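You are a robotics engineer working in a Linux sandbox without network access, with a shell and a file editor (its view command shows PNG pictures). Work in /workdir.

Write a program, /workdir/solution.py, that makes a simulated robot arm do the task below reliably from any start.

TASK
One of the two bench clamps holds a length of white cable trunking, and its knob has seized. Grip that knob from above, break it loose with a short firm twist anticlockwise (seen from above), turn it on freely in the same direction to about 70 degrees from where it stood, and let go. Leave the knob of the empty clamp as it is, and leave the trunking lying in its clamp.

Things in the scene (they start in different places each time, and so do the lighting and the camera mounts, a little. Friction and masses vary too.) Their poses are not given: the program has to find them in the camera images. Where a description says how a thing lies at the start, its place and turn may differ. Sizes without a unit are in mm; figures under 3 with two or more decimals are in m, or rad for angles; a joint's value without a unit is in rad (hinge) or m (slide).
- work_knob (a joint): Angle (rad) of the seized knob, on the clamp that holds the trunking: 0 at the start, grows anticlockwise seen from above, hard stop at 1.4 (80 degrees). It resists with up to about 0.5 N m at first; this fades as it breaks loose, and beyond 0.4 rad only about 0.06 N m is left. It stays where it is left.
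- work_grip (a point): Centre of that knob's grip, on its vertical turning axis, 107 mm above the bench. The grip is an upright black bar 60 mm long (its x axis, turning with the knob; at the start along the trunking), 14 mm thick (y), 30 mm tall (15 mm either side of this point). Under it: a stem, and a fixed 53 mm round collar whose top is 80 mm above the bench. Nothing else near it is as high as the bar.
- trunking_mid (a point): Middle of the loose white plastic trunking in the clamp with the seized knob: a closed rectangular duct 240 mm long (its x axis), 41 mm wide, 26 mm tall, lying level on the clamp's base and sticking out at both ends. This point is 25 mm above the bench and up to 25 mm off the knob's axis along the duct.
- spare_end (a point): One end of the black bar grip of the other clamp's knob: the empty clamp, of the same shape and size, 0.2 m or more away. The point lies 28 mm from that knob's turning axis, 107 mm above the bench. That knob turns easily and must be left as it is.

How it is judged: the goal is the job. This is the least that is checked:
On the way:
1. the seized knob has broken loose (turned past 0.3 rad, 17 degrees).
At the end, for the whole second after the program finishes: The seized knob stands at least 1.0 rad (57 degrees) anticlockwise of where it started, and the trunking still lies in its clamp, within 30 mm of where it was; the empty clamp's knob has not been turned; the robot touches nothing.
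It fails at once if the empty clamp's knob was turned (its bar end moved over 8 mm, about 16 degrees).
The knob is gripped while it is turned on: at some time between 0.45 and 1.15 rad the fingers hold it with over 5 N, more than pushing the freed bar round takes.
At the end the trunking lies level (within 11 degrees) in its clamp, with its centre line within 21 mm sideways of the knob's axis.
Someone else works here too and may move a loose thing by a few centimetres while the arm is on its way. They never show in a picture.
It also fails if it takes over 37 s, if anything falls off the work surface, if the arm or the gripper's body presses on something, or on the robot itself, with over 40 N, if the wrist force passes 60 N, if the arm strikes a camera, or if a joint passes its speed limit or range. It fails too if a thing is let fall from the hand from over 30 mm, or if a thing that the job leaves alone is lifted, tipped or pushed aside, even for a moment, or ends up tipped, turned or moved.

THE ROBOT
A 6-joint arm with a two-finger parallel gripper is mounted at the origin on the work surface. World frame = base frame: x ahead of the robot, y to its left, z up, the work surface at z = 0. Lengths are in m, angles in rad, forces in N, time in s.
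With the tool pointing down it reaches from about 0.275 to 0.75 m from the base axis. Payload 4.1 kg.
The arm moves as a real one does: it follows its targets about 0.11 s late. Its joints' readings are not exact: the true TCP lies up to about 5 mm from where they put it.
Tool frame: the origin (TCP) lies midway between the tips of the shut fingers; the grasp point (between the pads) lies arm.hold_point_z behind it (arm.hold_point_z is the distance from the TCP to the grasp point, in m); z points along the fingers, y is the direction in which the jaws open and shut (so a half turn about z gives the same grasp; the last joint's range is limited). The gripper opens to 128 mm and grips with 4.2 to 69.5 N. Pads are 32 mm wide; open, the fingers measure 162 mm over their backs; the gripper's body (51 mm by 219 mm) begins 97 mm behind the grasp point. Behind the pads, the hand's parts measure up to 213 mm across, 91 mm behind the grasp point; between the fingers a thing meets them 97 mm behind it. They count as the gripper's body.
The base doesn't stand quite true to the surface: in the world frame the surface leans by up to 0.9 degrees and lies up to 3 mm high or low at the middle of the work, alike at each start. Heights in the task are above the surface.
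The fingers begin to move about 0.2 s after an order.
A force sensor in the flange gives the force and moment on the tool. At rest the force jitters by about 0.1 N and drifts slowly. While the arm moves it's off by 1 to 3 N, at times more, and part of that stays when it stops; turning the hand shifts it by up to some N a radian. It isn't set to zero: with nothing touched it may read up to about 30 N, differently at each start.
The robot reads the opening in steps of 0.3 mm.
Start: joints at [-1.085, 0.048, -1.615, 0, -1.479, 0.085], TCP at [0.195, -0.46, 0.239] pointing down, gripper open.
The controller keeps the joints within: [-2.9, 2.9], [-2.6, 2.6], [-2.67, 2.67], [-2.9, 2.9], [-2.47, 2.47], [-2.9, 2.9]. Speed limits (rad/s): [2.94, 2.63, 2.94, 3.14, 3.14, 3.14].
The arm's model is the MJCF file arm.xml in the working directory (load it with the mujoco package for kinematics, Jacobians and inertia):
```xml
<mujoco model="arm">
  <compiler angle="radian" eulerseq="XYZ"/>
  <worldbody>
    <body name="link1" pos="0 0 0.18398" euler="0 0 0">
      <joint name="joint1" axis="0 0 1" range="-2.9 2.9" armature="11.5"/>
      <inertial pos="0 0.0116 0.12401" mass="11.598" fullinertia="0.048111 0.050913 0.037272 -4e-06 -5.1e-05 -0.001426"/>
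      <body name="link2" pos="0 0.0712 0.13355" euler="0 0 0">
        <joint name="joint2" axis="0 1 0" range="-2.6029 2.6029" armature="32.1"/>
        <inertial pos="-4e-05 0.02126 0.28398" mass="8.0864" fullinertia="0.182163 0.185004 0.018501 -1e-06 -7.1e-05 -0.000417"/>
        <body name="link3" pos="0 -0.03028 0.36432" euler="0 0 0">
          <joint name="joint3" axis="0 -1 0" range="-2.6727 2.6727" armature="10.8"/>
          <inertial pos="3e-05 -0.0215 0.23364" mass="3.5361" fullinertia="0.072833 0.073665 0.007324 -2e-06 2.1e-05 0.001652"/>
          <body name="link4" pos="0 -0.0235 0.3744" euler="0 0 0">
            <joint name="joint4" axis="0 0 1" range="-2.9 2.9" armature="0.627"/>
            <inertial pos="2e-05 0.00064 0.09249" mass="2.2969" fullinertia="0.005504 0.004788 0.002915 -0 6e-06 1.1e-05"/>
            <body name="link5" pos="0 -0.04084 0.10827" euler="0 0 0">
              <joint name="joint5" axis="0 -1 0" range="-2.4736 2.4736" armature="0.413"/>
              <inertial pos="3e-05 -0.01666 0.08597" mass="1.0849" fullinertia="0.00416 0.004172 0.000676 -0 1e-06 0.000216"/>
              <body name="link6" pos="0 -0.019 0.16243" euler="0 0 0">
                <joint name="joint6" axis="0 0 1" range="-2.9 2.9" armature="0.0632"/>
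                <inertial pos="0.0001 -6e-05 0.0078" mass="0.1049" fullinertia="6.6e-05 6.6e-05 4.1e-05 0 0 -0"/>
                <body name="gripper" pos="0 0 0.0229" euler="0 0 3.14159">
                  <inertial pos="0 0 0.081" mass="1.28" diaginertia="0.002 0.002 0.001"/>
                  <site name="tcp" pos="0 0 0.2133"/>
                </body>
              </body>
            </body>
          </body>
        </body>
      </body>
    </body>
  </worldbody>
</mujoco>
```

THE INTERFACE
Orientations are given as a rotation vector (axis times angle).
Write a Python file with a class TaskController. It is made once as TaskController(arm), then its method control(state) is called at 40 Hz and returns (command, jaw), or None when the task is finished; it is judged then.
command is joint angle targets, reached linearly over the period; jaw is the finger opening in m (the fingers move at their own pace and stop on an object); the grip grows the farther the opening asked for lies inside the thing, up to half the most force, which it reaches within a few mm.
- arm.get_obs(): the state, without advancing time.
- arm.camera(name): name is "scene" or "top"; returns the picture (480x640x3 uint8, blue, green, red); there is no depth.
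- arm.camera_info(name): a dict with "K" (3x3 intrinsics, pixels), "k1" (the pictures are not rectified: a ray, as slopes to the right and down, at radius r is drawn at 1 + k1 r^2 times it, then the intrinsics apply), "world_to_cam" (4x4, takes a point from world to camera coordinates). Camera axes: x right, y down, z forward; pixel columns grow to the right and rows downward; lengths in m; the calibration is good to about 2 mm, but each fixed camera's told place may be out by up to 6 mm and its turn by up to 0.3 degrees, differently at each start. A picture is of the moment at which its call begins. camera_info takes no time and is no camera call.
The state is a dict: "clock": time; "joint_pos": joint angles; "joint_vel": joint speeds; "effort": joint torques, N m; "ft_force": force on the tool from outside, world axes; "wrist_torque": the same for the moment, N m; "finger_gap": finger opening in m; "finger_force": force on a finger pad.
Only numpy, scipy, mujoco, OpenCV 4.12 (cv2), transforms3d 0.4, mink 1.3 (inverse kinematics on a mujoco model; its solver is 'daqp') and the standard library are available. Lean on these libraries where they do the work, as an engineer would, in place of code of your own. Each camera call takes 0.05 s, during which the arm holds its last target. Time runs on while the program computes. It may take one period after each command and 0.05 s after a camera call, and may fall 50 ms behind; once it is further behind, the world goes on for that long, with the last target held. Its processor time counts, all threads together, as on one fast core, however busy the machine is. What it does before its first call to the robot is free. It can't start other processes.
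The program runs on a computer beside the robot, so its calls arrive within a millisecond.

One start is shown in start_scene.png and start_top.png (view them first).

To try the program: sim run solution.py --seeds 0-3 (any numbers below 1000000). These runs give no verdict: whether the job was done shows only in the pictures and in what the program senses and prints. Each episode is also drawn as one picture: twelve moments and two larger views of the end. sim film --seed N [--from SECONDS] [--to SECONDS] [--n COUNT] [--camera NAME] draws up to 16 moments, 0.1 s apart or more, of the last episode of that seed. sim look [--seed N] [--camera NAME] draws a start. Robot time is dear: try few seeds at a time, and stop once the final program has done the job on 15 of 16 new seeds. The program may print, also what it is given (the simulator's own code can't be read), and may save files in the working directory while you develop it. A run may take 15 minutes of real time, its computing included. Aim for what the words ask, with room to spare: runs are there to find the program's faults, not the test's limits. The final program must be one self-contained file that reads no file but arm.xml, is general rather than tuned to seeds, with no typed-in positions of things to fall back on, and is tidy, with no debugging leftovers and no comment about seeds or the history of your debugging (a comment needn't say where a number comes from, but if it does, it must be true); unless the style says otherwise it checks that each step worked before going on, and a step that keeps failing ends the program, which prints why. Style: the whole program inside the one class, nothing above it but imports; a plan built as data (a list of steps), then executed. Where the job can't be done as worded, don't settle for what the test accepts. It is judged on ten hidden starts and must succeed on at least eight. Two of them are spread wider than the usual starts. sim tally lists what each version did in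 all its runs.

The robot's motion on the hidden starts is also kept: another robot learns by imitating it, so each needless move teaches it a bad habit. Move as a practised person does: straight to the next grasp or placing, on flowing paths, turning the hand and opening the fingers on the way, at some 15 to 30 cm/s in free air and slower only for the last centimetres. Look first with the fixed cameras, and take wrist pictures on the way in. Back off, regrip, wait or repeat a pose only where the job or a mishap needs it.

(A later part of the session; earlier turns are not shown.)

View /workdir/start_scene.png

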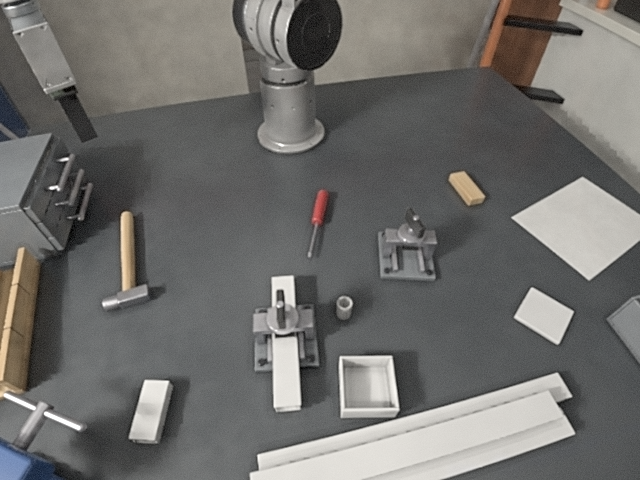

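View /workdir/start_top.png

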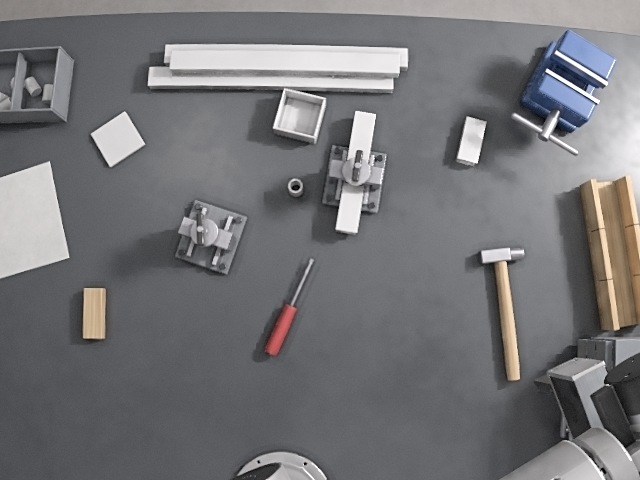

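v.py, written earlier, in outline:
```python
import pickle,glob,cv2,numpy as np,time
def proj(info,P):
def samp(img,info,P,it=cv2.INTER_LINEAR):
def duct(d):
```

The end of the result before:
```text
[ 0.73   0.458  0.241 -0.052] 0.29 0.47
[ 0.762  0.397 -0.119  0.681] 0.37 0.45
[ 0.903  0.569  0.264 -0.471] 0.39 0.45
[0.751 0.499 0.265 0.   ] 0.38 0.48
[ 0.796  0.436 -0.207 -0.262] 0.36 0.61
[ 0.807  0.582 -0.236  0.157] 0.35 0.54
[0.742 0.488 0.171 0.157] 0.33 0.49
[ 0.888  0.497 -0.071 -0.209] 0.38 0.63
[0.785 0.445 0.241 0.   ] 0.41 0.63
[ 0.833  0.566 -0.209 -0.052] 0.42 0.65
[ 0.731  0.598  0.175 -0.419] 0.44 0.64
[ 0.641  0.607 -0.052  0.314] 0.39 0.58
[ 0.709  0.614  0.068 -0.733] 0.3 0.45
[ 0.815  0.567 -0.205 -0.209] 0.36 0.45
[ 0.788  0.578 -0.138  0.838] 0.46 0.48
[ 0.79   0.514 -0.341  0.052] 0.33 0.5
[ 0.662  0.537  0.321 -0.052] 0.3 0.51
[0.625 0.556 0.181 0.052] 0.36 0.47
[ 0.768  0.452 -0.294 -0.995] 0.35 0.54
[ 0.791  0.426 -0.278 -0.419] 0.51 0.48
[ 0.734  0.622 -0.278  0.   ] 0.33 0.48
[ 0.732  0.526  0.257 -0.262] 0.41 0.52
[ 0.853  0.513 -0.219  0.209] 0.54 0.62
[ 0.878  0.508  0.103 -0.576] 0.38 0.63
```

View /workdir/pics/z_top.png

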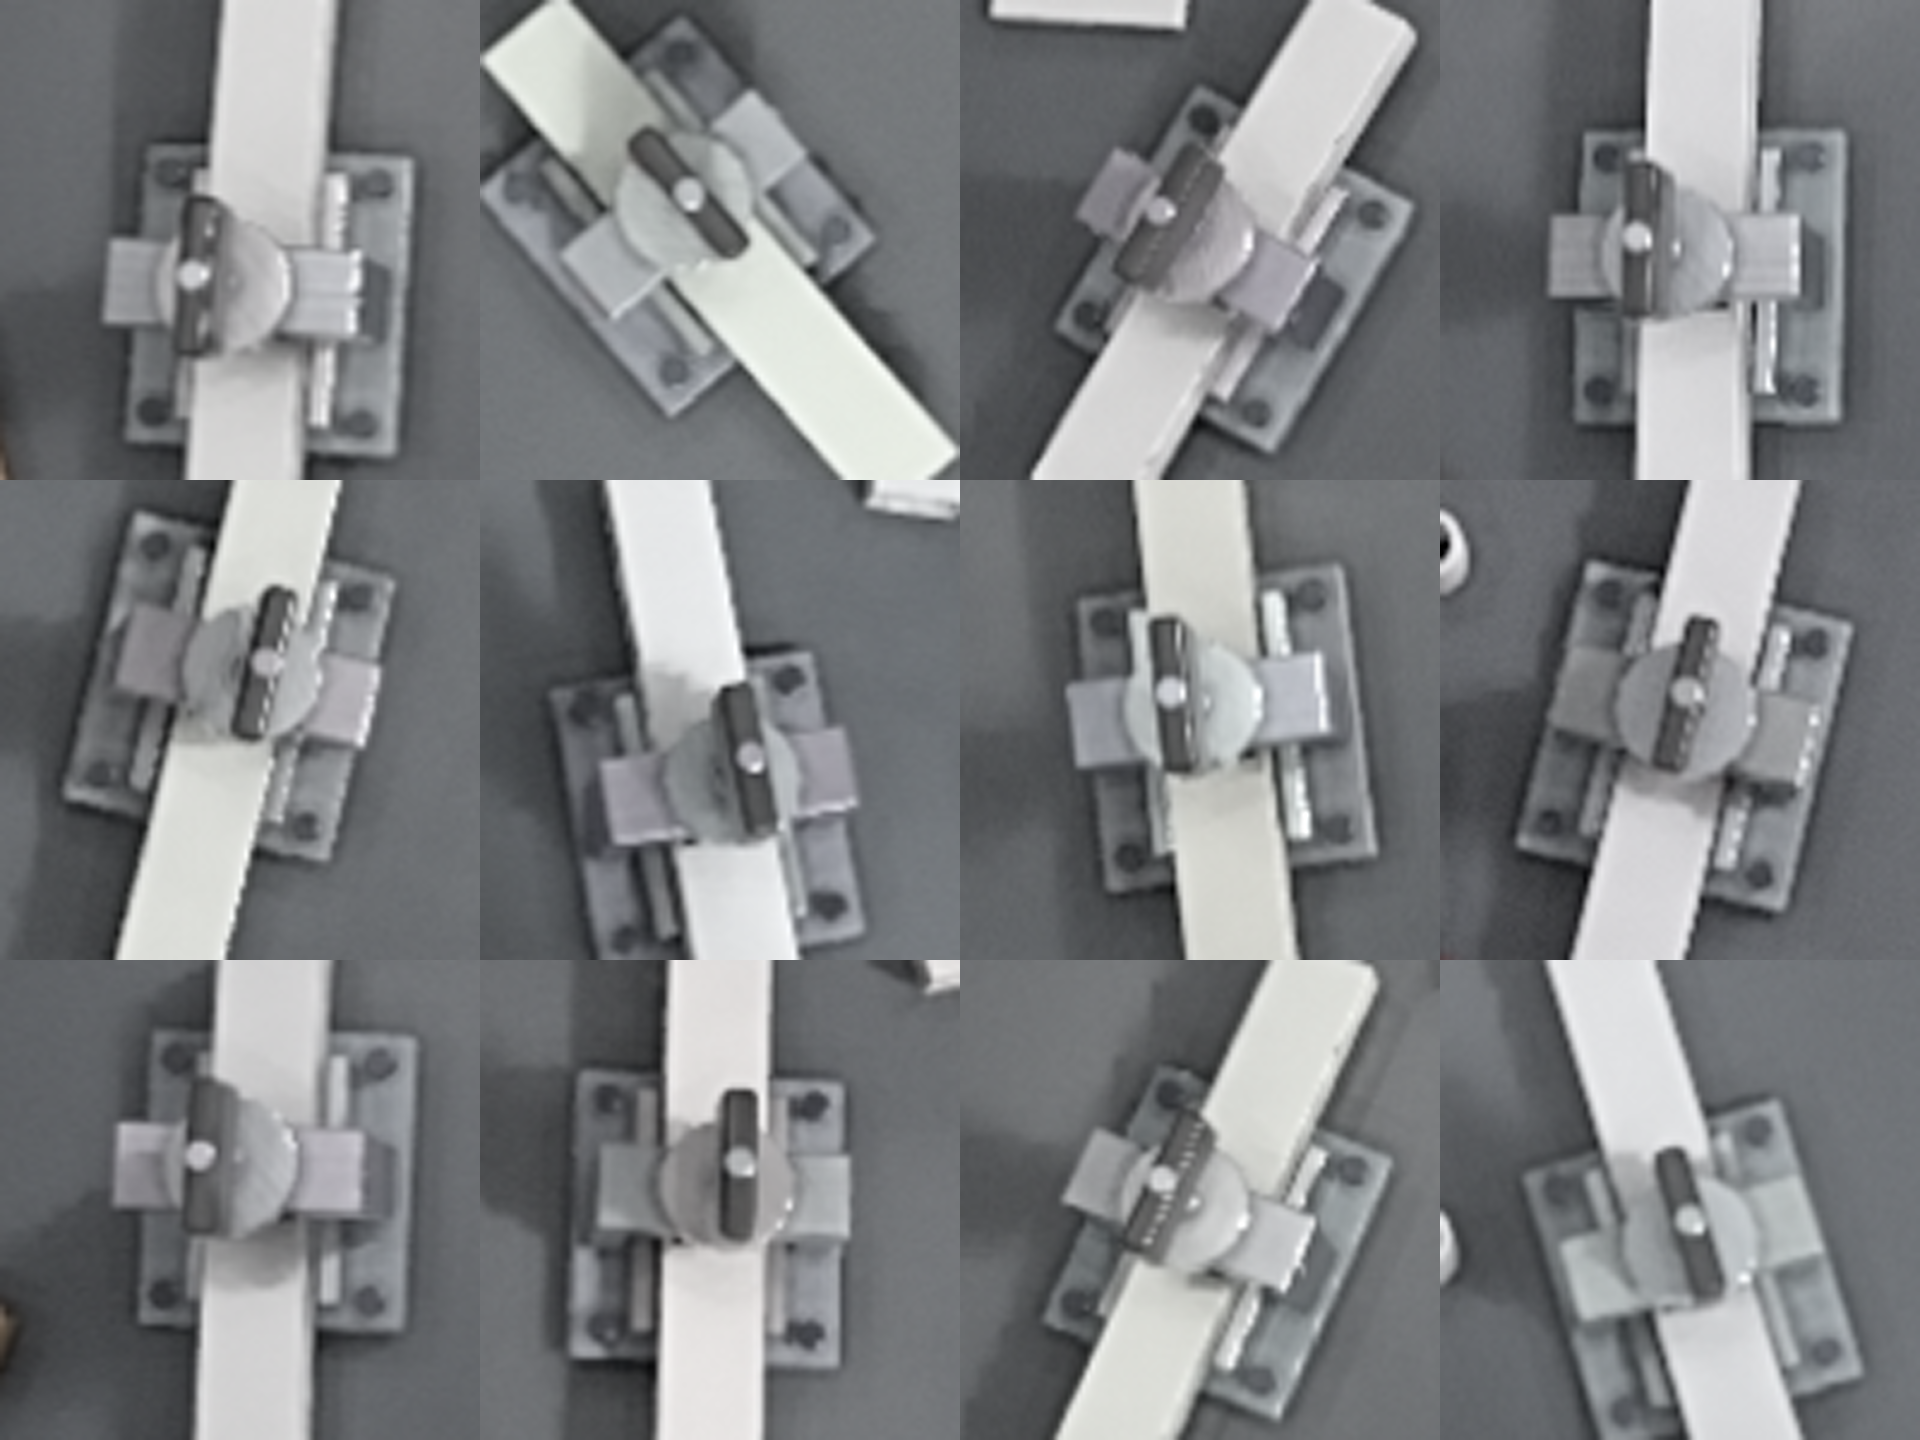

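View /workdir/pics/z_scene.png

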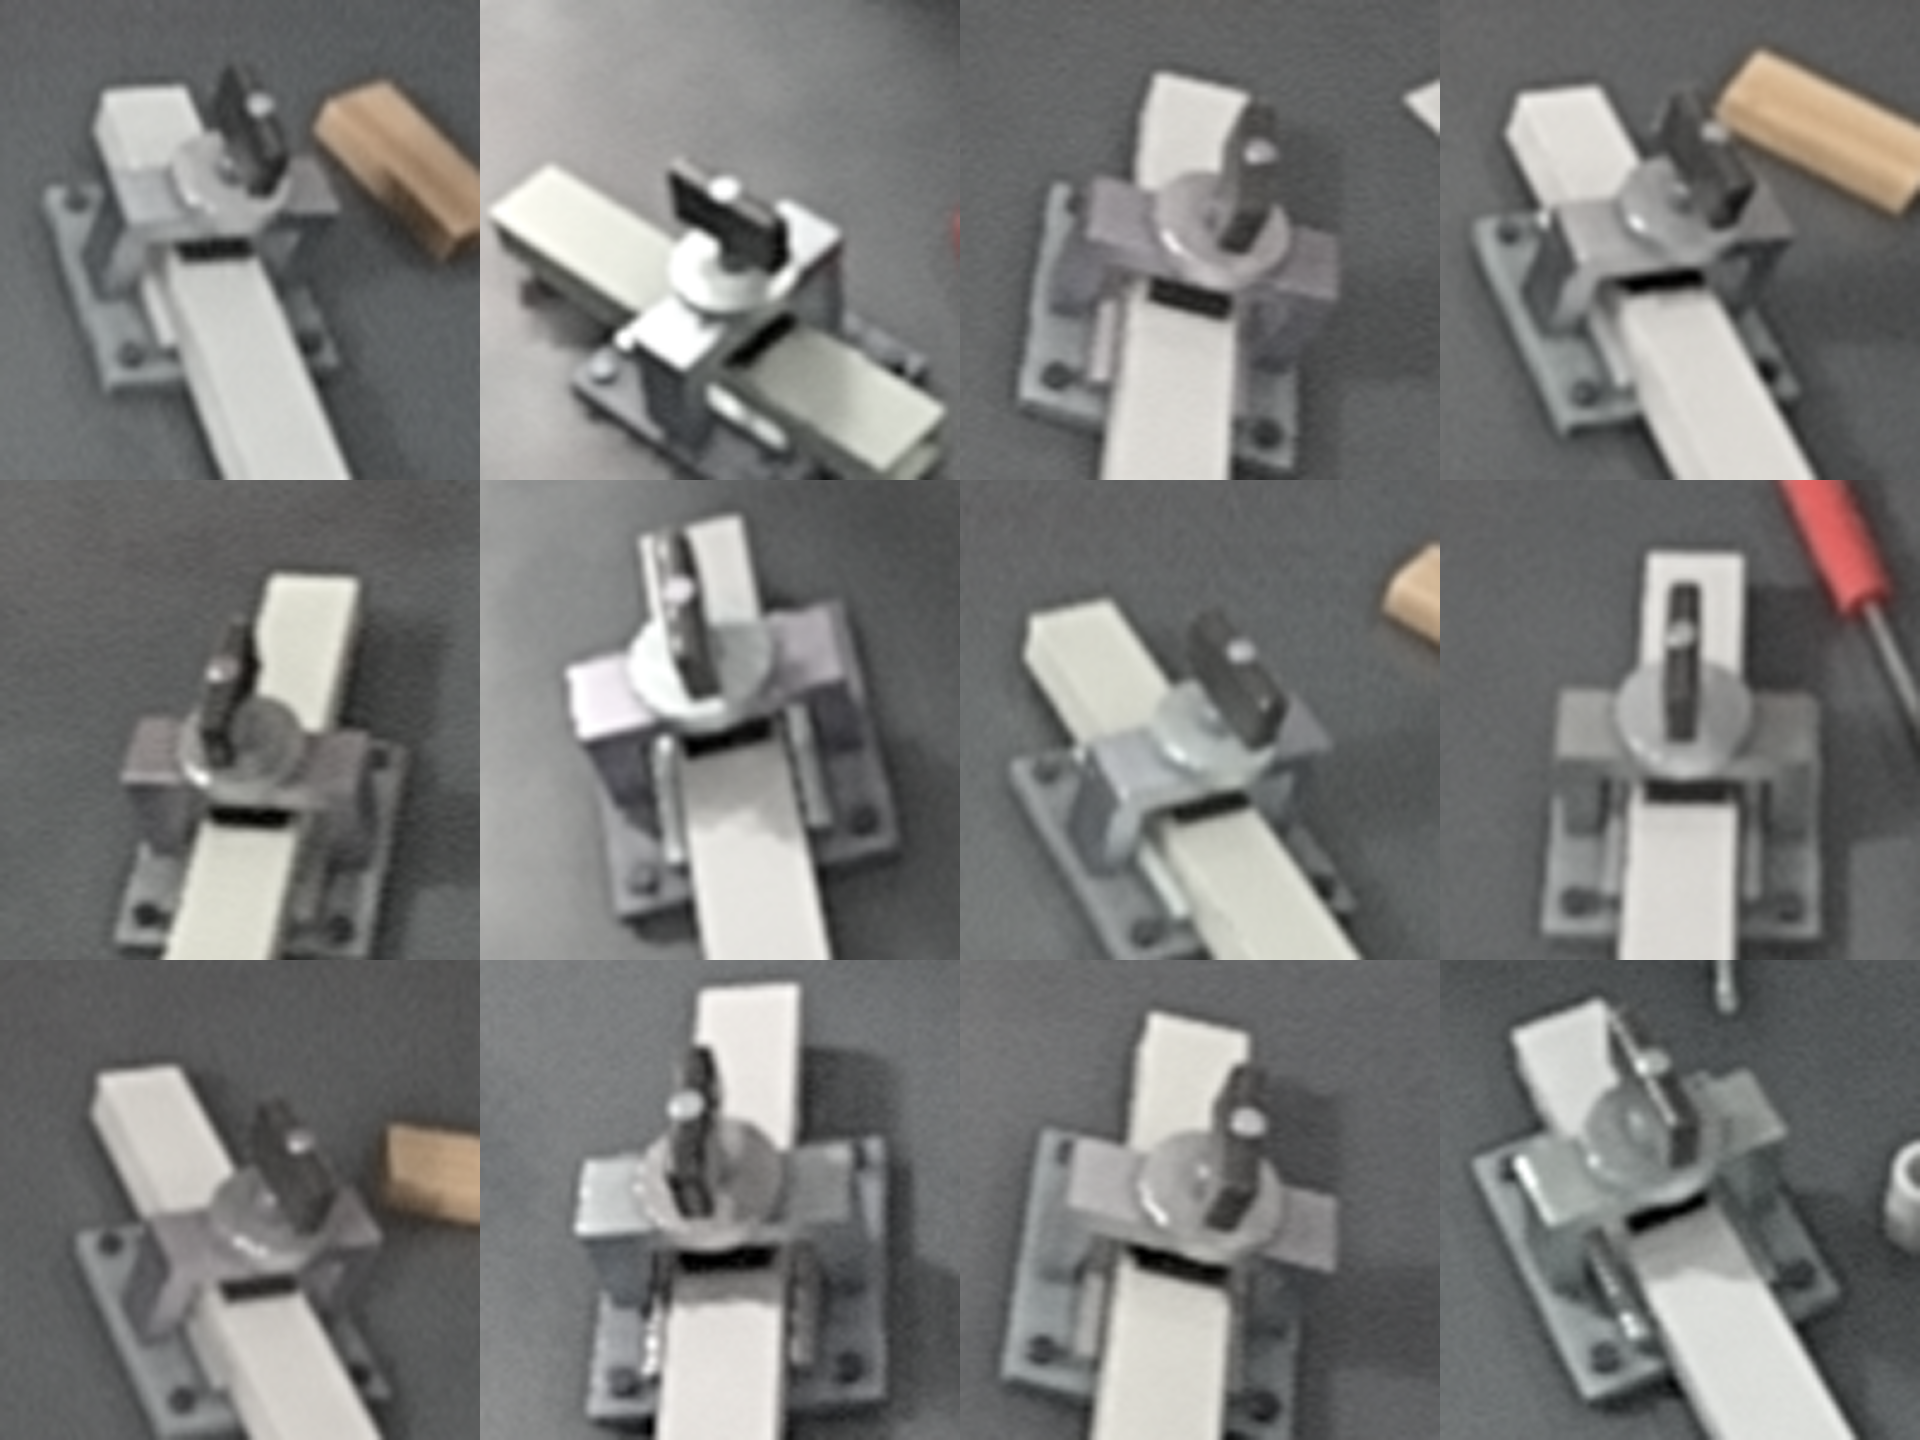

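```bash
cd /workdir; cat > v2.py <<'E'
from v import *
from scipy.optimize import least_squares, minimize
R=pickle.load(open('ducts.pk','rb'))
def grid(c,yaw,z,u,v):
    U,V=np.meshgrid(u,v);cs,sn=np.cos(yaw),np.sin(yaw)
    return np.dstack([c[0]+cs*U-sn*V,c[1]+sn*U+cs*V,U*0+z])
out=[];out2=[];E=[]
for d,b in zip(D,R):
    img,info=d['top'];g=np.log(img.min(2).astype(np.float32)+10)
    c=np.array(b[1:3]);yaw=b[3]
    def sc(p):
        u=np.r_[np.arange(-.112,-.065,.002),np.arange(.066,.113,.002)]
        w=samp(g,info,grid(c+p[0]*np.array([-np.sin(yaw),np.cos(yaw)]),yaw+p[1],.038,u,np.array([-.0235,-.0185,.0185,.0235])))
        return (w[1]+w[2]-w[0]-w[3]).mean()
    cand=[(sc((s,a)),s,a) for s in np.arange(-.005,.0051,.0005) for a in np.radians(np.arange(-4,4.1,.25))]
    _,s,a=max(cand);yaw+=a
    u=np.arange(-.08,.0801,.0005);v=np.arange(-.045,.0451,.0005)
    G=grid(c,yaw,.123,u,v);w=samp(g,info,G,cv2.INTER_CUBIC)
    U,V=np.meshgrid(np.arange(-.035,.0351,.0005),np.arange(-.012,.0121,.0005));r=np.hypot(U,V)
    cap=r<.0045;arms=(abs(V)<.005)&(r>.0075)&(abs(U)<.028);ring=(r>.007)&(r<.010)&(abs(V)<.006)
    rim=(abs(V)>.009)|(abs(U)>.032)
    k=(cap/cap.sum()-.7*arms/arms.sum()-.6*ring/ring.sum()+.3*rim/rim.sum()).astype(np.float32)
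    S=cv2.filter2D(w,-1,k);S[:,abs(u)>.045]=-9;S[abs(v)>.025]=-9
    _,m,_,p=cv2.minMaxLoc(S);P=G[p[1],p[0]]
    S2=S.copy();cv2.circle(S2,p,14,-9,-1)
    px=proj(info,P)
    t=cv2.cvtColor(np.clip(np.exp(w)-10,0,255).astype(np.uint8),cv2.COLOR_GRAY2BGR);cv2.circle(t,p,11,(0,0,255),1);cv2.rectangle(t,(p[0]-60,p[1]-14),(p[0]+60,p[1]+14),(0,255,0));out.append(t)
    im2,i2=d['scene'];g2=np.log(im2.min(2).astype(np.float32)+10)
    u2=np.arange(-.045,.0451,.0005)
    G2=grid(P,yaw,.123,u2,u2);w2=samp(g2,i2,G2,cv2.INTER_CUBIC)
    k2=(cap/cap.sum()-.5*arms/arms.sum()-.5*((r>.008)&(r<.011))/((r>.008)&(r<.011)).sum()).astype(np.float32)
    S=cv2.filter2D(w2,-1,k2);S[np.hypot(*np.meshgrid(u2,u2))>.025]=-9
    _,m2,_,p2=cv2.minMaxLoc(S);P2=G2[p2[1],p2[0]];px2=proj(i2,P2)
    cv2.circle(S,p2,14,-9,-1)
    t=cv2.cvtColor(np.clip(np.exp(w2)-10,0,255).astype(np.uint8),cv2.COLOR_GRAY2BGR);cv2.circle(t,p2,11,(0,0,255),1);out2.append(t)
    X=least_squares(lambda X:np.r_[proj(info,X)-px,proj(i2,X)-px2],P).x
    print('%.2f %.2f | %.2f %.2f'%(m,S2.max(),m2,S.max()),P.round(4),((P2-P)*1e3).round(1),X.round(4),'lat %.1f'%((v[p[1]]-s)*1e3),'al %.1f'%(u[p[0]]*1e3),round(np.degrees(yaw),1))
    E.append(np.r_[X,P2-P])
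E=np.array(E);print(E.mean(0),E.std(0));print(np.linalg.lstsq(np.c_[E[:,0]-.5,E[:,1],E[:,0]*0+1],E[:,2],rcond=None))
im=[np.hstack(p) for p in zip(out,out2)]
cv2.imwrite('pics/k.png',np.vstack([np.hstack(im[4*i:4*i+4]) for i in range(6)]))
E
python3 v2.py
```

View /workdir/pics/k.png

```text
0.94 0.59 | 0.76 0.32 [0.4393 0.2444 0.123 ] [-11.5  -0.4   0. ] [0.4376 0.2396 0.1329] lat 0.5 al -18.5 -3.0
1.01 0.54 | 0.78 0.34 [ 0.4099 -0.105   0.123 ] [ 13.4 -11.6   0. ] [ 0.4106 -0.1103  0.1101] lat 0.5 al 19.0 39.5
0.80 0.45 | 0.64 0.43 [0.5689 0.2647 0.123 ] [-1.   4.5  0. ] [0.5693 0.2658 0.1252] lat -1.0 al -0.5 -28.0
0.94 0.47 | 0.60 0.28 [0.4924 0.2679 0.123 ] [-5.5 -2.1  0. ] [0.491  0.2649 0.127 ] lat 1.0 al -6.5 1.2
0.88 0.49 | 0.67 0.49 [ 0.4538 -0.2082  0.123 ] [3.5 3.8 0. ] [ 0.4541 -0.2068  0.1198] lat 2.0 al 17.5 -13.2
0.94 0.66 | 0.56 0.45 [ 0.5565 -0.2378  0.123 ] [ 3.9 -2.5  0. ] [ 0.5574 -0.24    0.1188] lat 0.5 al -26.0 8.2
1.03 0.51 | 0.66 0.19 [0.4914 0.1727 0.123 ] [ 9.5 -2.5  0. ] [0.4927 0.1749 0.1144] lat 1.5 al 4.0 9.2
0.85 0.55 | 0.43 0.36 [ 0.4998 -0.0715  0.123 ] [0.4 2.  0. ] [ 0.5    -0.0705  0.1228] lat 1.0 al 2.5 -12.3
0.94 0.47 | 0.69 0.28 [0.4575 0.2429 0.123 ] [6.  0.5 0. ] [0.4585 0.2456 0.1177] lat 0.5 al 12.5 -0.2
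1.03 0.64 | 0.74 0.34 [ 0.5697 -0.2101  0.123 ] [-8.1 -0.9  0. ] [ 0.5679 -0.2092  0.1315] lat 1.0 al 3.5 -4.0
0.84 0.46 | 0.82 0.50 [0.5942 0.1796 0.123 ] [ 5.  -3.7  0. ] [0.5953 0.1801 0.1167] lat 1.0 al -5.5 -22.8
0.99 0.53 | 0.65 0.29 [ 0.587 -0.056  0.123] [-6.3 -3.4  0. ] [ 0.5854 -0.0582  0.1293] lat 0.5 al -20.0 16.0
0.91 0.43 | 0.53 0.35 [0.5991 0.0805 0.123 ] [1.5 4.7 0. ] [0.6001 0.0831 0.1227] lat 0.5 al -19.5 -41.5
1.14 0.67 | 0.87 0.50 [ 0.5548 -0.2004  0.123 ] [ 4.9 -1.2  0. ] [ 0.5559 -0.2019  0.1176] lat 0.5 al -13.0 -13.5
0.97 0.48 | 0.65 0.31 [ 0.5752 -0.1366  0.123 ] [ 3.1 -4.   0. ] [ 0.5759 -0.139   0.1193] lat 0.5 al -0.5 49.2
0.92 0.60 | 0.74 0.59 [ 0.5007 -0.3385  0.123 ] [11.7 13.3  0. ] [ 0.5013 -0.3357  0.1105] lat 0.5 al -13.0 3.8
0.80 0.36 | 0.69 0.32 [0.5195 0.3233 0.123 ] [ 3.1 -8.7  0. ] [0.5189 0.3226 0.1176] lat -0.5 al -17.5 -3.0
0.75 0.34 | 0.61 0.17 [0.575  0.1852 0.123 ] [10.3 -7.1  0. ] [0.577  0.1868 0.1106] lat 1.5 al 19.5 2.5
0.78 0.62 | 0.64 0.22 [ 0.4578 -0.304   0.123 ] [6.5 0.1 0. ] [ 0.4585 -0.3057  0.117 ] lat 1.0 al 11.5 -56.3
0.90 0.54 | 0.59 0.48 [ 0.4089 -0.27    0.123 ] [-5.2 -4.2  0. ] [ 0.4088 -0.2708  0.1276] lat 0.5 al -19.0 -24.8
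0.78 0.50 | 0.77 0.37 [ 0.627  -0.2781  0.123 ] [-0.5  0.5  0. ] [ 0.6268 -0.2777  0.1236] lat 1.5 al 5.0 -1.2
0.74 0.35 | 0.57 0.18 [0.5204 0.2584 0.123 ] [-9.1 -5.4  0. ] [0.5174 0.253  0.1293] lat -0.5 al -6.0 -14.5
0.98 0.55 | 0.52 0.40 [ 0.5112 -0.2184  0.123 ] [1.1 4.8 0. ] [ 0.5111 -0.2163  0.1216] lat 1.0 al -1.5 10.5
1.05 0.48 | 0.44 0.41 [0.5115 0.1023 0.123 ] [-20.1   7.7   0. ] [0.5088 0.1002 0.1428] lat 0.0 al 3.5 -33.0
[ 0.52000628 -0.01356158  0.12193128  0.00068976 -0.00065651  0.        ] [0.06025652 0.22034065 0.00767526 0.00780472 0.0053055  0.        ]
(array([0.00333135, 0.00573055, 0.12194235]), array([0.00137417]), np.int32(3), array([4.90043607, 1.07939798, 0.29493531]))
```

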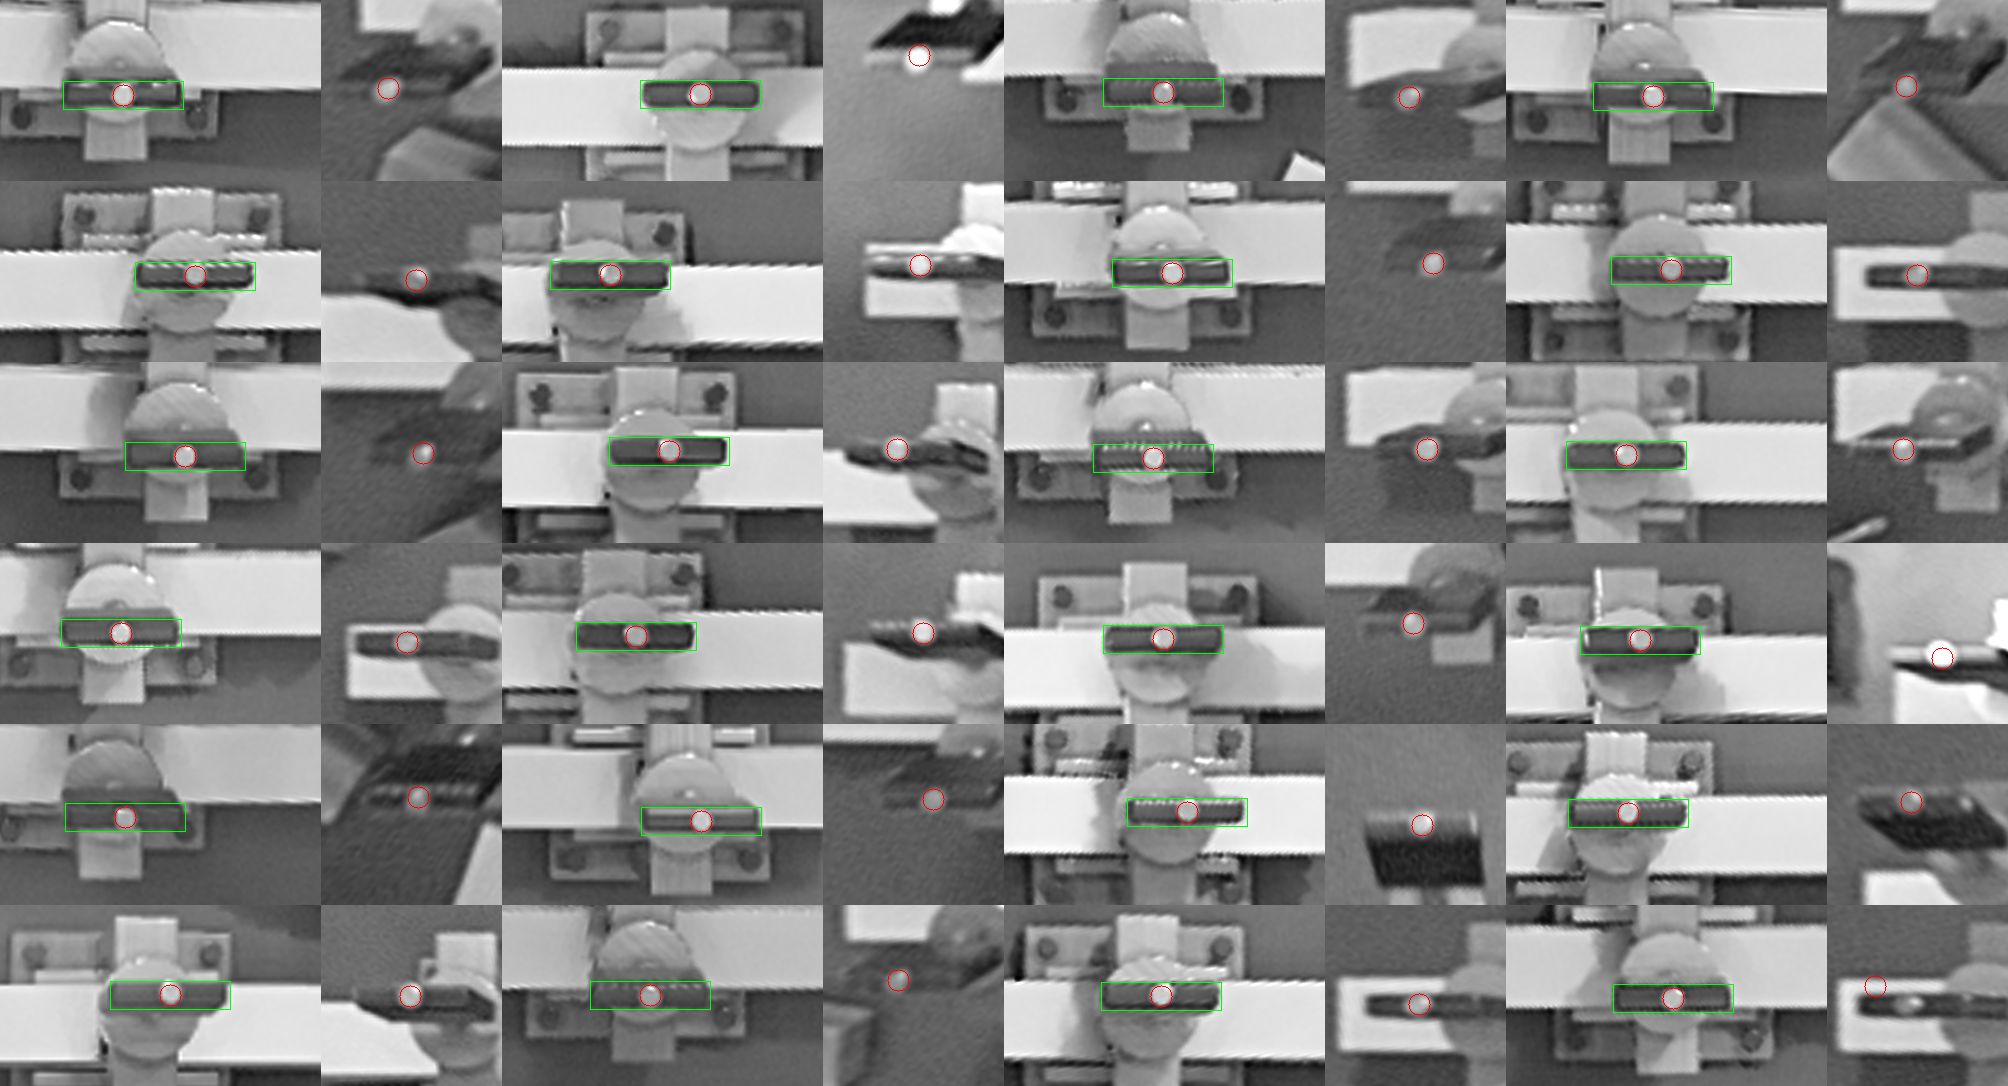

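```bash
cd /workdir; cat > solution.py <<'E'
import cv2
import mink
import mujoco
import numpy as np
from scipy.spatial.transform import Rotation


class TaskController:
    """Frees the seized knob of the clamp that holds the trunking."""

    DT = 0.025
    BAR_THICKNESS = 0.014
    GRIP_Z = 0.107
    CAP_Z = 0.123
    DUCT_TOP_Z = 0.038
    OPEN_GAP = 0.048
    CLEAR_Z = 0.165
    TURN = np.radians(70)

    class StepFailed(Exception):
        pass

    def __init__(self, arm):
        self.arm = arm
        self.model = mujoco.MjModel.from_xml_path("arm.xml")
        self.config = mink.Configuration(self.model)
        self.task = mink.FrameTask("tcp", "site", position_cost=1.0, orientation_cost=0.3)
        self.limits = [mink.ConfigurationLimit(self.model)]
        self.state = arm.get_obs()
        self.joints = np.array(self.state["joint_pos"])
        self.pos, self.yaw = self.pose_of(self.joints)
        self.jaw = self.state["finger_gap"]
        self.force_zero = np.array(self.state["ft_force"])
        self.plan = [("look", self.look), ("reach", self.reach), ("grip", self.grip), ("turn", self.turn), ("leave", self.leave)]
        self.runner = self.execute()

    def control(self, state):
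        self.state = state
        return next(self.runner, None)

    def execute(self):
        for name, step in self.plan:
            self.step = name
            yield from step()

    # Vision

    @staticmethod
    def grid(centre, yaw, z, along, across):
        u, v = np.meshgrid(along, across)
        c, s = np.cos(yaw), np.sin(yaw)
        return np.dstack([centre[0] + c * u - s * v, centre[1] + s * u + c * v, np.full_like(u, z)])

    def snap(self, name):
        return np.log(self.arm.camera(name).min(axis=2).astype(np.float32) + 10), self.arm.camera_info(name)

    @staticmethod
    def sample(view, points):
        image, info = view
        pose, k = np.asarray(info["world_to_cam"]), np.asarray(info["K"])
        cam = points @ pose[:3, :3].T + pose[:3, 3]
        slope = cam[..., :2] / cam[..., 2:]
        slope *= 1 + info["k1"] * (slope ** 2).sum(axis=-1, keepdims=True)
        pixels = slope * np.diag(k)[:2] + k[:2, 2]
        return cv2.remap(image, pixels.astype(np.float32), None, cv2.INTER_CUBIC, borderMode=cv2.BORDER_REPLICATE)

    def look(self):
        import v
        d = {n: (self.arm.camera(n), self.arm.camera_info(n)) for n in ("top", "scene")}
        top, scene = [(np.log(d[n][0].min(2).astype(np.float32) + 10), d[n][1]) for n in d]
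        b, _ = v.duct(d)
        c, yaw = np.array(b[1:3]), b[3]
        u=np.r_[np.arange(-.112,-.065,.002),np.arange(.066,.113,.002)]
        def sc(p):
            w=self.sample(top,self.grid(c+p[0]*np.array([-np.sin(yaw),np.cos(yaw)]),yaw+p[1],.038,u,np.array([-.0235,-.0185,.0185,.0235])))
            return (w[1]+w[2]-w[0]-w[3]).mean()
        _,s,a=max((sc((s,a)),s,a) for s in np.arange(-.005,.0051,.001) for a in np.radians(np.arange(-4,4.1,.5)));yaw+=a
        U,V=np.meshgrid(np.arange(-.035,.0351,.0005),np.arange(-.012,.0121,.0005));r=np.hypot(U,V)
        cap=r<.0045;arms=(abs(V)<.005)&(r>.0075)&(abs(U)<.028);ring=(r>.007)&(r<.010)&(abs(V)<.006)
        rim=(abs(V)>.009)|(abs(U)>.032)
        k=(cap/cap.sum()-.7*arms/arms.sum()-.6*ring/ring.sum()+.3*rim/rim.sum()).astype(np.float32)
        u=np.arange(-.08,.0801,.0005);w=np.arange(-.045,.0451,.0005)
        G=self.grid(c,yaw,.123,u,w);S=cv2.filter2D(self.sample(top,G),-1,k);S[:,abs(u)>.045]=-9;S[abs(w)>.025]=-9
        p=cv2.minMaxLoc(S)[3]
        self.knob=G[p[1],p[0]][:2]; self.bar_yaw=yaw
        yield self.command()

    # Motion

    def pose_of(self, joints):
        self.config.update(np.asarray(joints))
        pose = self.config.get_transform_frame_to_world("tcp", "site")
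        x_axis = pose.rotation().as_matrix()[:, 0]
        return pose.translation().copy(), np.arctan2(x_axis[1], x_axis[0])

    def solve(self, pos, yaw, seed, rounds=3):
        down = mink.SO3.from_z_radians(yaw) @ mink.SO3.from_x_radians(np.pi)
        self.task.set_target(mink.SE3.from_rotation_and_translation(down, pos))
        self.config.update(seed)
        for _ in range(rounds):
            velocity = mink.solve_ik(self.config, [self.task], 1.0, "daqp", damping=1e-6, limits=self.limits)
            self.config.integrate_inplace(velocity, 1.0)
        return self.config.q.copy()

    def command(self):
        self.joints = self.solve(self.pos, self.yaw, self.joints)
        return self.joints, self.jaw

    def ease(self, duration):
        n = int(np.ceil(duration / self.DT))
        t = np.arange(1, n + 1) / n
        return t ** 3 * (10 - 15 * t + 6 * t * t)

    def wait(self, duration):
        for _ in range(round(duration / self.DT)):
            yield self.command()

    def reach(self):
        p0, y0 = self.pos.copy(), self.yaw
        y1 = y0 + (self.bar_yaw - y0 + np.pi / 2) % np.pi - np.pi / 2
        print("yaw", y0, y1, self.knob)
        p1 = np.r_[self.knob, self.GRIP_Z - self.arm.hold_point_z]
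        above = np.r_[self.knob, p0[2]]
        self.jaw = self.OPEN_GAP
        for s in self.ease(3.0):
            self.pos = p0 + s * (above - p0); self.yaw = y0 + s * (y1 - y0)
            yield self.command()
        for s in self.ease(1.5):
            self.pos = above + s * (p1 - above)
            yield self.command()
        yield from self.wait(0.4)
        self.force_zero = np.array(self.state["ft_force"])

    def force(self):
        return np.array(self.state["ft_force"]) - self.force_zero

    def grip(self):
        y = np.array([-np.sin(self.yaw), np.cos(self.yaw), 0])
        while abs(self.force() @ y) < 3 and self.jaw > 0.010:
            self.jaw -= 0.015 * self.DT
            yield self.command()
        gap = self.state["finger_gap"]; sign = np.sign(self.force() @ y)
        yield from self.wait(0.6)
        p0 = self.pos.copy()
        for s in self.ease(0.5):
            self.pos = p0 + s * y * sign * (gap - 0.014) / 2
            yield self.command()
        yield from self.wait(0.3)
        self.jaw = 0.006
        for _ in range(60):
            self.pos[:2] += self.force()[:2] * 1e-4 * self.DT
            yield self.command()

    def turn(self):
        y0 = self.yaw
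        for s in self.ease(4.0):
            self.yaw = y0 + s * self.TURN
            self.pos[:2] += self.force()[:2] * 1e-4 * self.DT
            yield self.command()
        yield from self.wait(0.3)

    def leave(self):
        self.jaw = self.OPEN_GAP
        yield from self.wait(0.7)
        p0 = self.pos.copy()
        for s in self.ease(0.8):
            self.pos = p0 + [0, 0, s * 0.07]
            yield self.command()
        yield from self.wait(0.2)
E
cat > logtail.py <<'E'

import pickle, time, os, sys
sys.path.insert(0,'/workdir')
Base = TaskController
class TaskController(Base):
    def __init__(s, arm):
        s.L=[]; super().__init__(arm)
    def control(s, st):
        r = super().control(st)
        p,y = s.pose_of(st['joint_pos'])
        s.L.append(dict(st, step=s.step, pos=s.pos.copy(), yaw=s.yaw, jaw=s.jaw, mp=p, my=y, z=s.force_zero.copy(), q=s.joints.copy()))
        if r is None:
            os.makedirs('logs',exist_ok=True)
            end={n:(s.arm.camera(n),s.arm.camera_info(n)) for n in('top','scene')}
            pickle.dump((s.L,end,{k:v for k,v in vars(s).items() if isinstance(v,(float,np.ndarray))}),open('logs/%d.pkl'%time.time_ns(),'wb'))
        return r
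E
cat > pl.py <<'E'
import pickle,glob,sys,numpy as np,matplotlib;matplotlib.use('Agg');import matplotlib.pyplot as plt
n=int(sys.argv[1]);F=sorted(glob.glob('logs/*.pkl'))[-n:]
fig,ax=plt.subplots(5,n,figsize=(max(6*n,10),13),squeeze=False)
for j,f in enumerate(F):
    L=pickle.load(open(f,'rb'))[0];i0=next(i for i,l in enumerate(L) if l['step']=='grip');z=L[i0]['z'];tz=L[i0]['wrist_torque'];L=L[i0-40:]
    g=lambda k:np.array([l[k] for l in L]);t=g('clock');y=g('yaw');Fo=g('ft_force')-z
    loc=lambda V:np.c_[V[:,0]*np.cos(y)+V[:,1]*np.sin(y),-V[:,0]*np.sin(y)+V[:,1]*np.cos(y),V[:,2]]
    ax[0,j].plot(t,loc(Fo));ax[0,j].legend('xyz');ax[1,j].plot(t,loc(g('wrist_torque')-tz)[:,2]);ax[1,j].set_ylabel('Mz')
    ax[2,j].plot(t,g('jaw')*1e3,t,g('finger_gap')*1e3,t,g('finger_force'))
    p0=L[40]['pos'];ax[3,j].plot(t,loc(g('pos')-p0)*1e3);ax[3,j].plot(t,loc(g('mp')-p0)*1e3,':');ax[3,j].set_ylim(-12,12)
    ax[4,j].plot(t,np.degrees(y-y[40]),t,np.degrees(np.unwrap(g('my'))-np.unwrap(g('my'))[40]))
    for a in ax[:,j]:a.grid()
plt.tight_layout();plt.savefig('pics/p.png',dpi=80)
E
python3 -c "import matplotlib"; cat solution.py logtail.py > dbg.py; sim run dbg.py --seeds 0-1; python3 pl.py 2; ls pics
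```

```text
seed 0: ran (17.95 s, 0.62 s of it while the program computed)
  peaks (forces smoothed over 0.04 s; joint_speed as a share of its limit): {'wrist_N': 12.57, 'joint_speed': 0.48}
  printed:
    yaw -1.1699971931406 -0.05235987755983018 [0.43930149 0.24436933]
seed 1: ran (16.79 s, 0.62 s of it while the program computed)
  peaks (forces smoothed over 0.04 s; joint_speed as a share of its limit): {'wrist_N': 24.19, 'joint_speed': 0.45}
  printed:
    yaw -1.1700039333934176 -2.4521875990520328 [ 0.40994359 -0.10502081]
seed 0 drawn, picture: /workdir/pics/film_26_0.png
seed 1 drawn, picture: /workdir/pics/film_26_1.png
2 run
film_26_0.png
film_26_1.png
k.png
m_scene0.png
m_scene1.png
m_top0.png
m_top1.png
z_scene.png
z_top.png
Traceback (most recent call last):
  File "<string>", line 1, in <module>
    import matplotlib
ModuleNotFoundError: No module named 'matplotlib'
Traceback (most recent call last):
  File "/workdir/pl.py", line 1, in <module>
    import pickle,glob,sys,numpy as np,matplotlib;matplotlib.use('Agg');import matplotlib.pyplot as plt
    ^^^^^^^^^^^^^^^^^^^^^^^^^^^^^^^^^^^^^^^^^^^^^
ModuleNotFoundError: No module named 'matplotlib'
```

```bash
cd /workdir; cat > pl.py <<'E'
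import pickle,glob,sys,numpy as np,cv2
n=int(sys.argv[1]);F=sorted(glob.glob('logs/*.pkl'))[-n:]
C=[(0,0,220),(0,150,0),(220,0,0),(120,120,255),(100,220,100),(255,170,100)]
W=min(900,1900//n);H=230
def plot(t,Y,name,lim=None):
    Y=np.array(Y).reshape(len(t),-1);lo,hi=lim or (Y.min()-1e-3,Y.max()+1e-3);im=np.full((H,W,3),255,np.uint8)
    X=lambda a:40+(a-t[0])/(t[-1]-t[0])*(W-45);Z=lambda a:H-15-(a-lo)/(hi-lo)*(H-25)
    st=10**np.floor(np.log10((hi-lo)/2.5));st*= 5 if (hi-lo)/st>15 else 2 if (hi-lo)/st>8 else 1
    for v in np.arange(np.ceil(lo/st),hi/st)*st:cv2.line(im,(40,int(Z(v))),(W,int(Z(v))),(220,)*3);cv2.putText(im,'%g'%round(v,3),(0,int(Z(v))),0,.4,(0,0,0))
    for v in np.arange(np.ceil(t[0]),t[-1]):cv2.line(im,(int(X(v)),0),(int(X(v)),H),(220,)*3);cv2.putText(im,'%d'%v,(int(X(v)),H-2),0,.4,(0,0,0))
    for k in range(Y.shape[1]):cv2.polylines(im,[np.c_[X(t),Z(Y[:,k])].astype(np.int32)],False,C[k],1,cv2.LINE_AA)
    cv2.putText(im,name,(50,15),0,.5,(0,0,0));return im
cols=[]
for j,f in enumerate(F):
    L=pickle.load(open(f,'rb'))[0];i0=next(i for i,l in enumerate(L) if l['step']=='grip');z=L[i0+8]['z'];tz=L[i0]['wrist_torque'];L=L[i0-40:]
    g=lambda k:np.array([l[k] for l in L]);t=g('clock');y=g('yaw');Fo=g('ft_force')-z
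    loc=lambda V:np.c_[V[:,0]*np.cos(y)+V[:,1]*np.sin(y),-V[:,0]*np.sin(y)+V[:,1]*np.cos(y),V[:,2]]
    p0=L[40]['pos']
    cols.append(np.vstack([plot(t,loc(Fo),'F hand rgb'),plot(t,(g('wrist_torque')-tz)[:,2],'Mz'),plot(t,np.c_[g('jaw')*1e3,g('finger_gap')*1e3,g('finger_force')],'jaw gap pad'),
      plot(t,np.c_[loc(g('pos')-p0),loc(g('mp')-p0)]*1e3,'pos',(-10,10)),plot(t,np.degrees(np.c_[y-y[40],np.unwrap(g('my'))-np.unwrap(g('my'))[40]]),'yaw')]))
cv2.imwrite('pics/p.png',np.hstack(cols))
E
python3 pl.py 2
```

View /workdir/pics/p.png

View /workdir/pics/film_26_1.png

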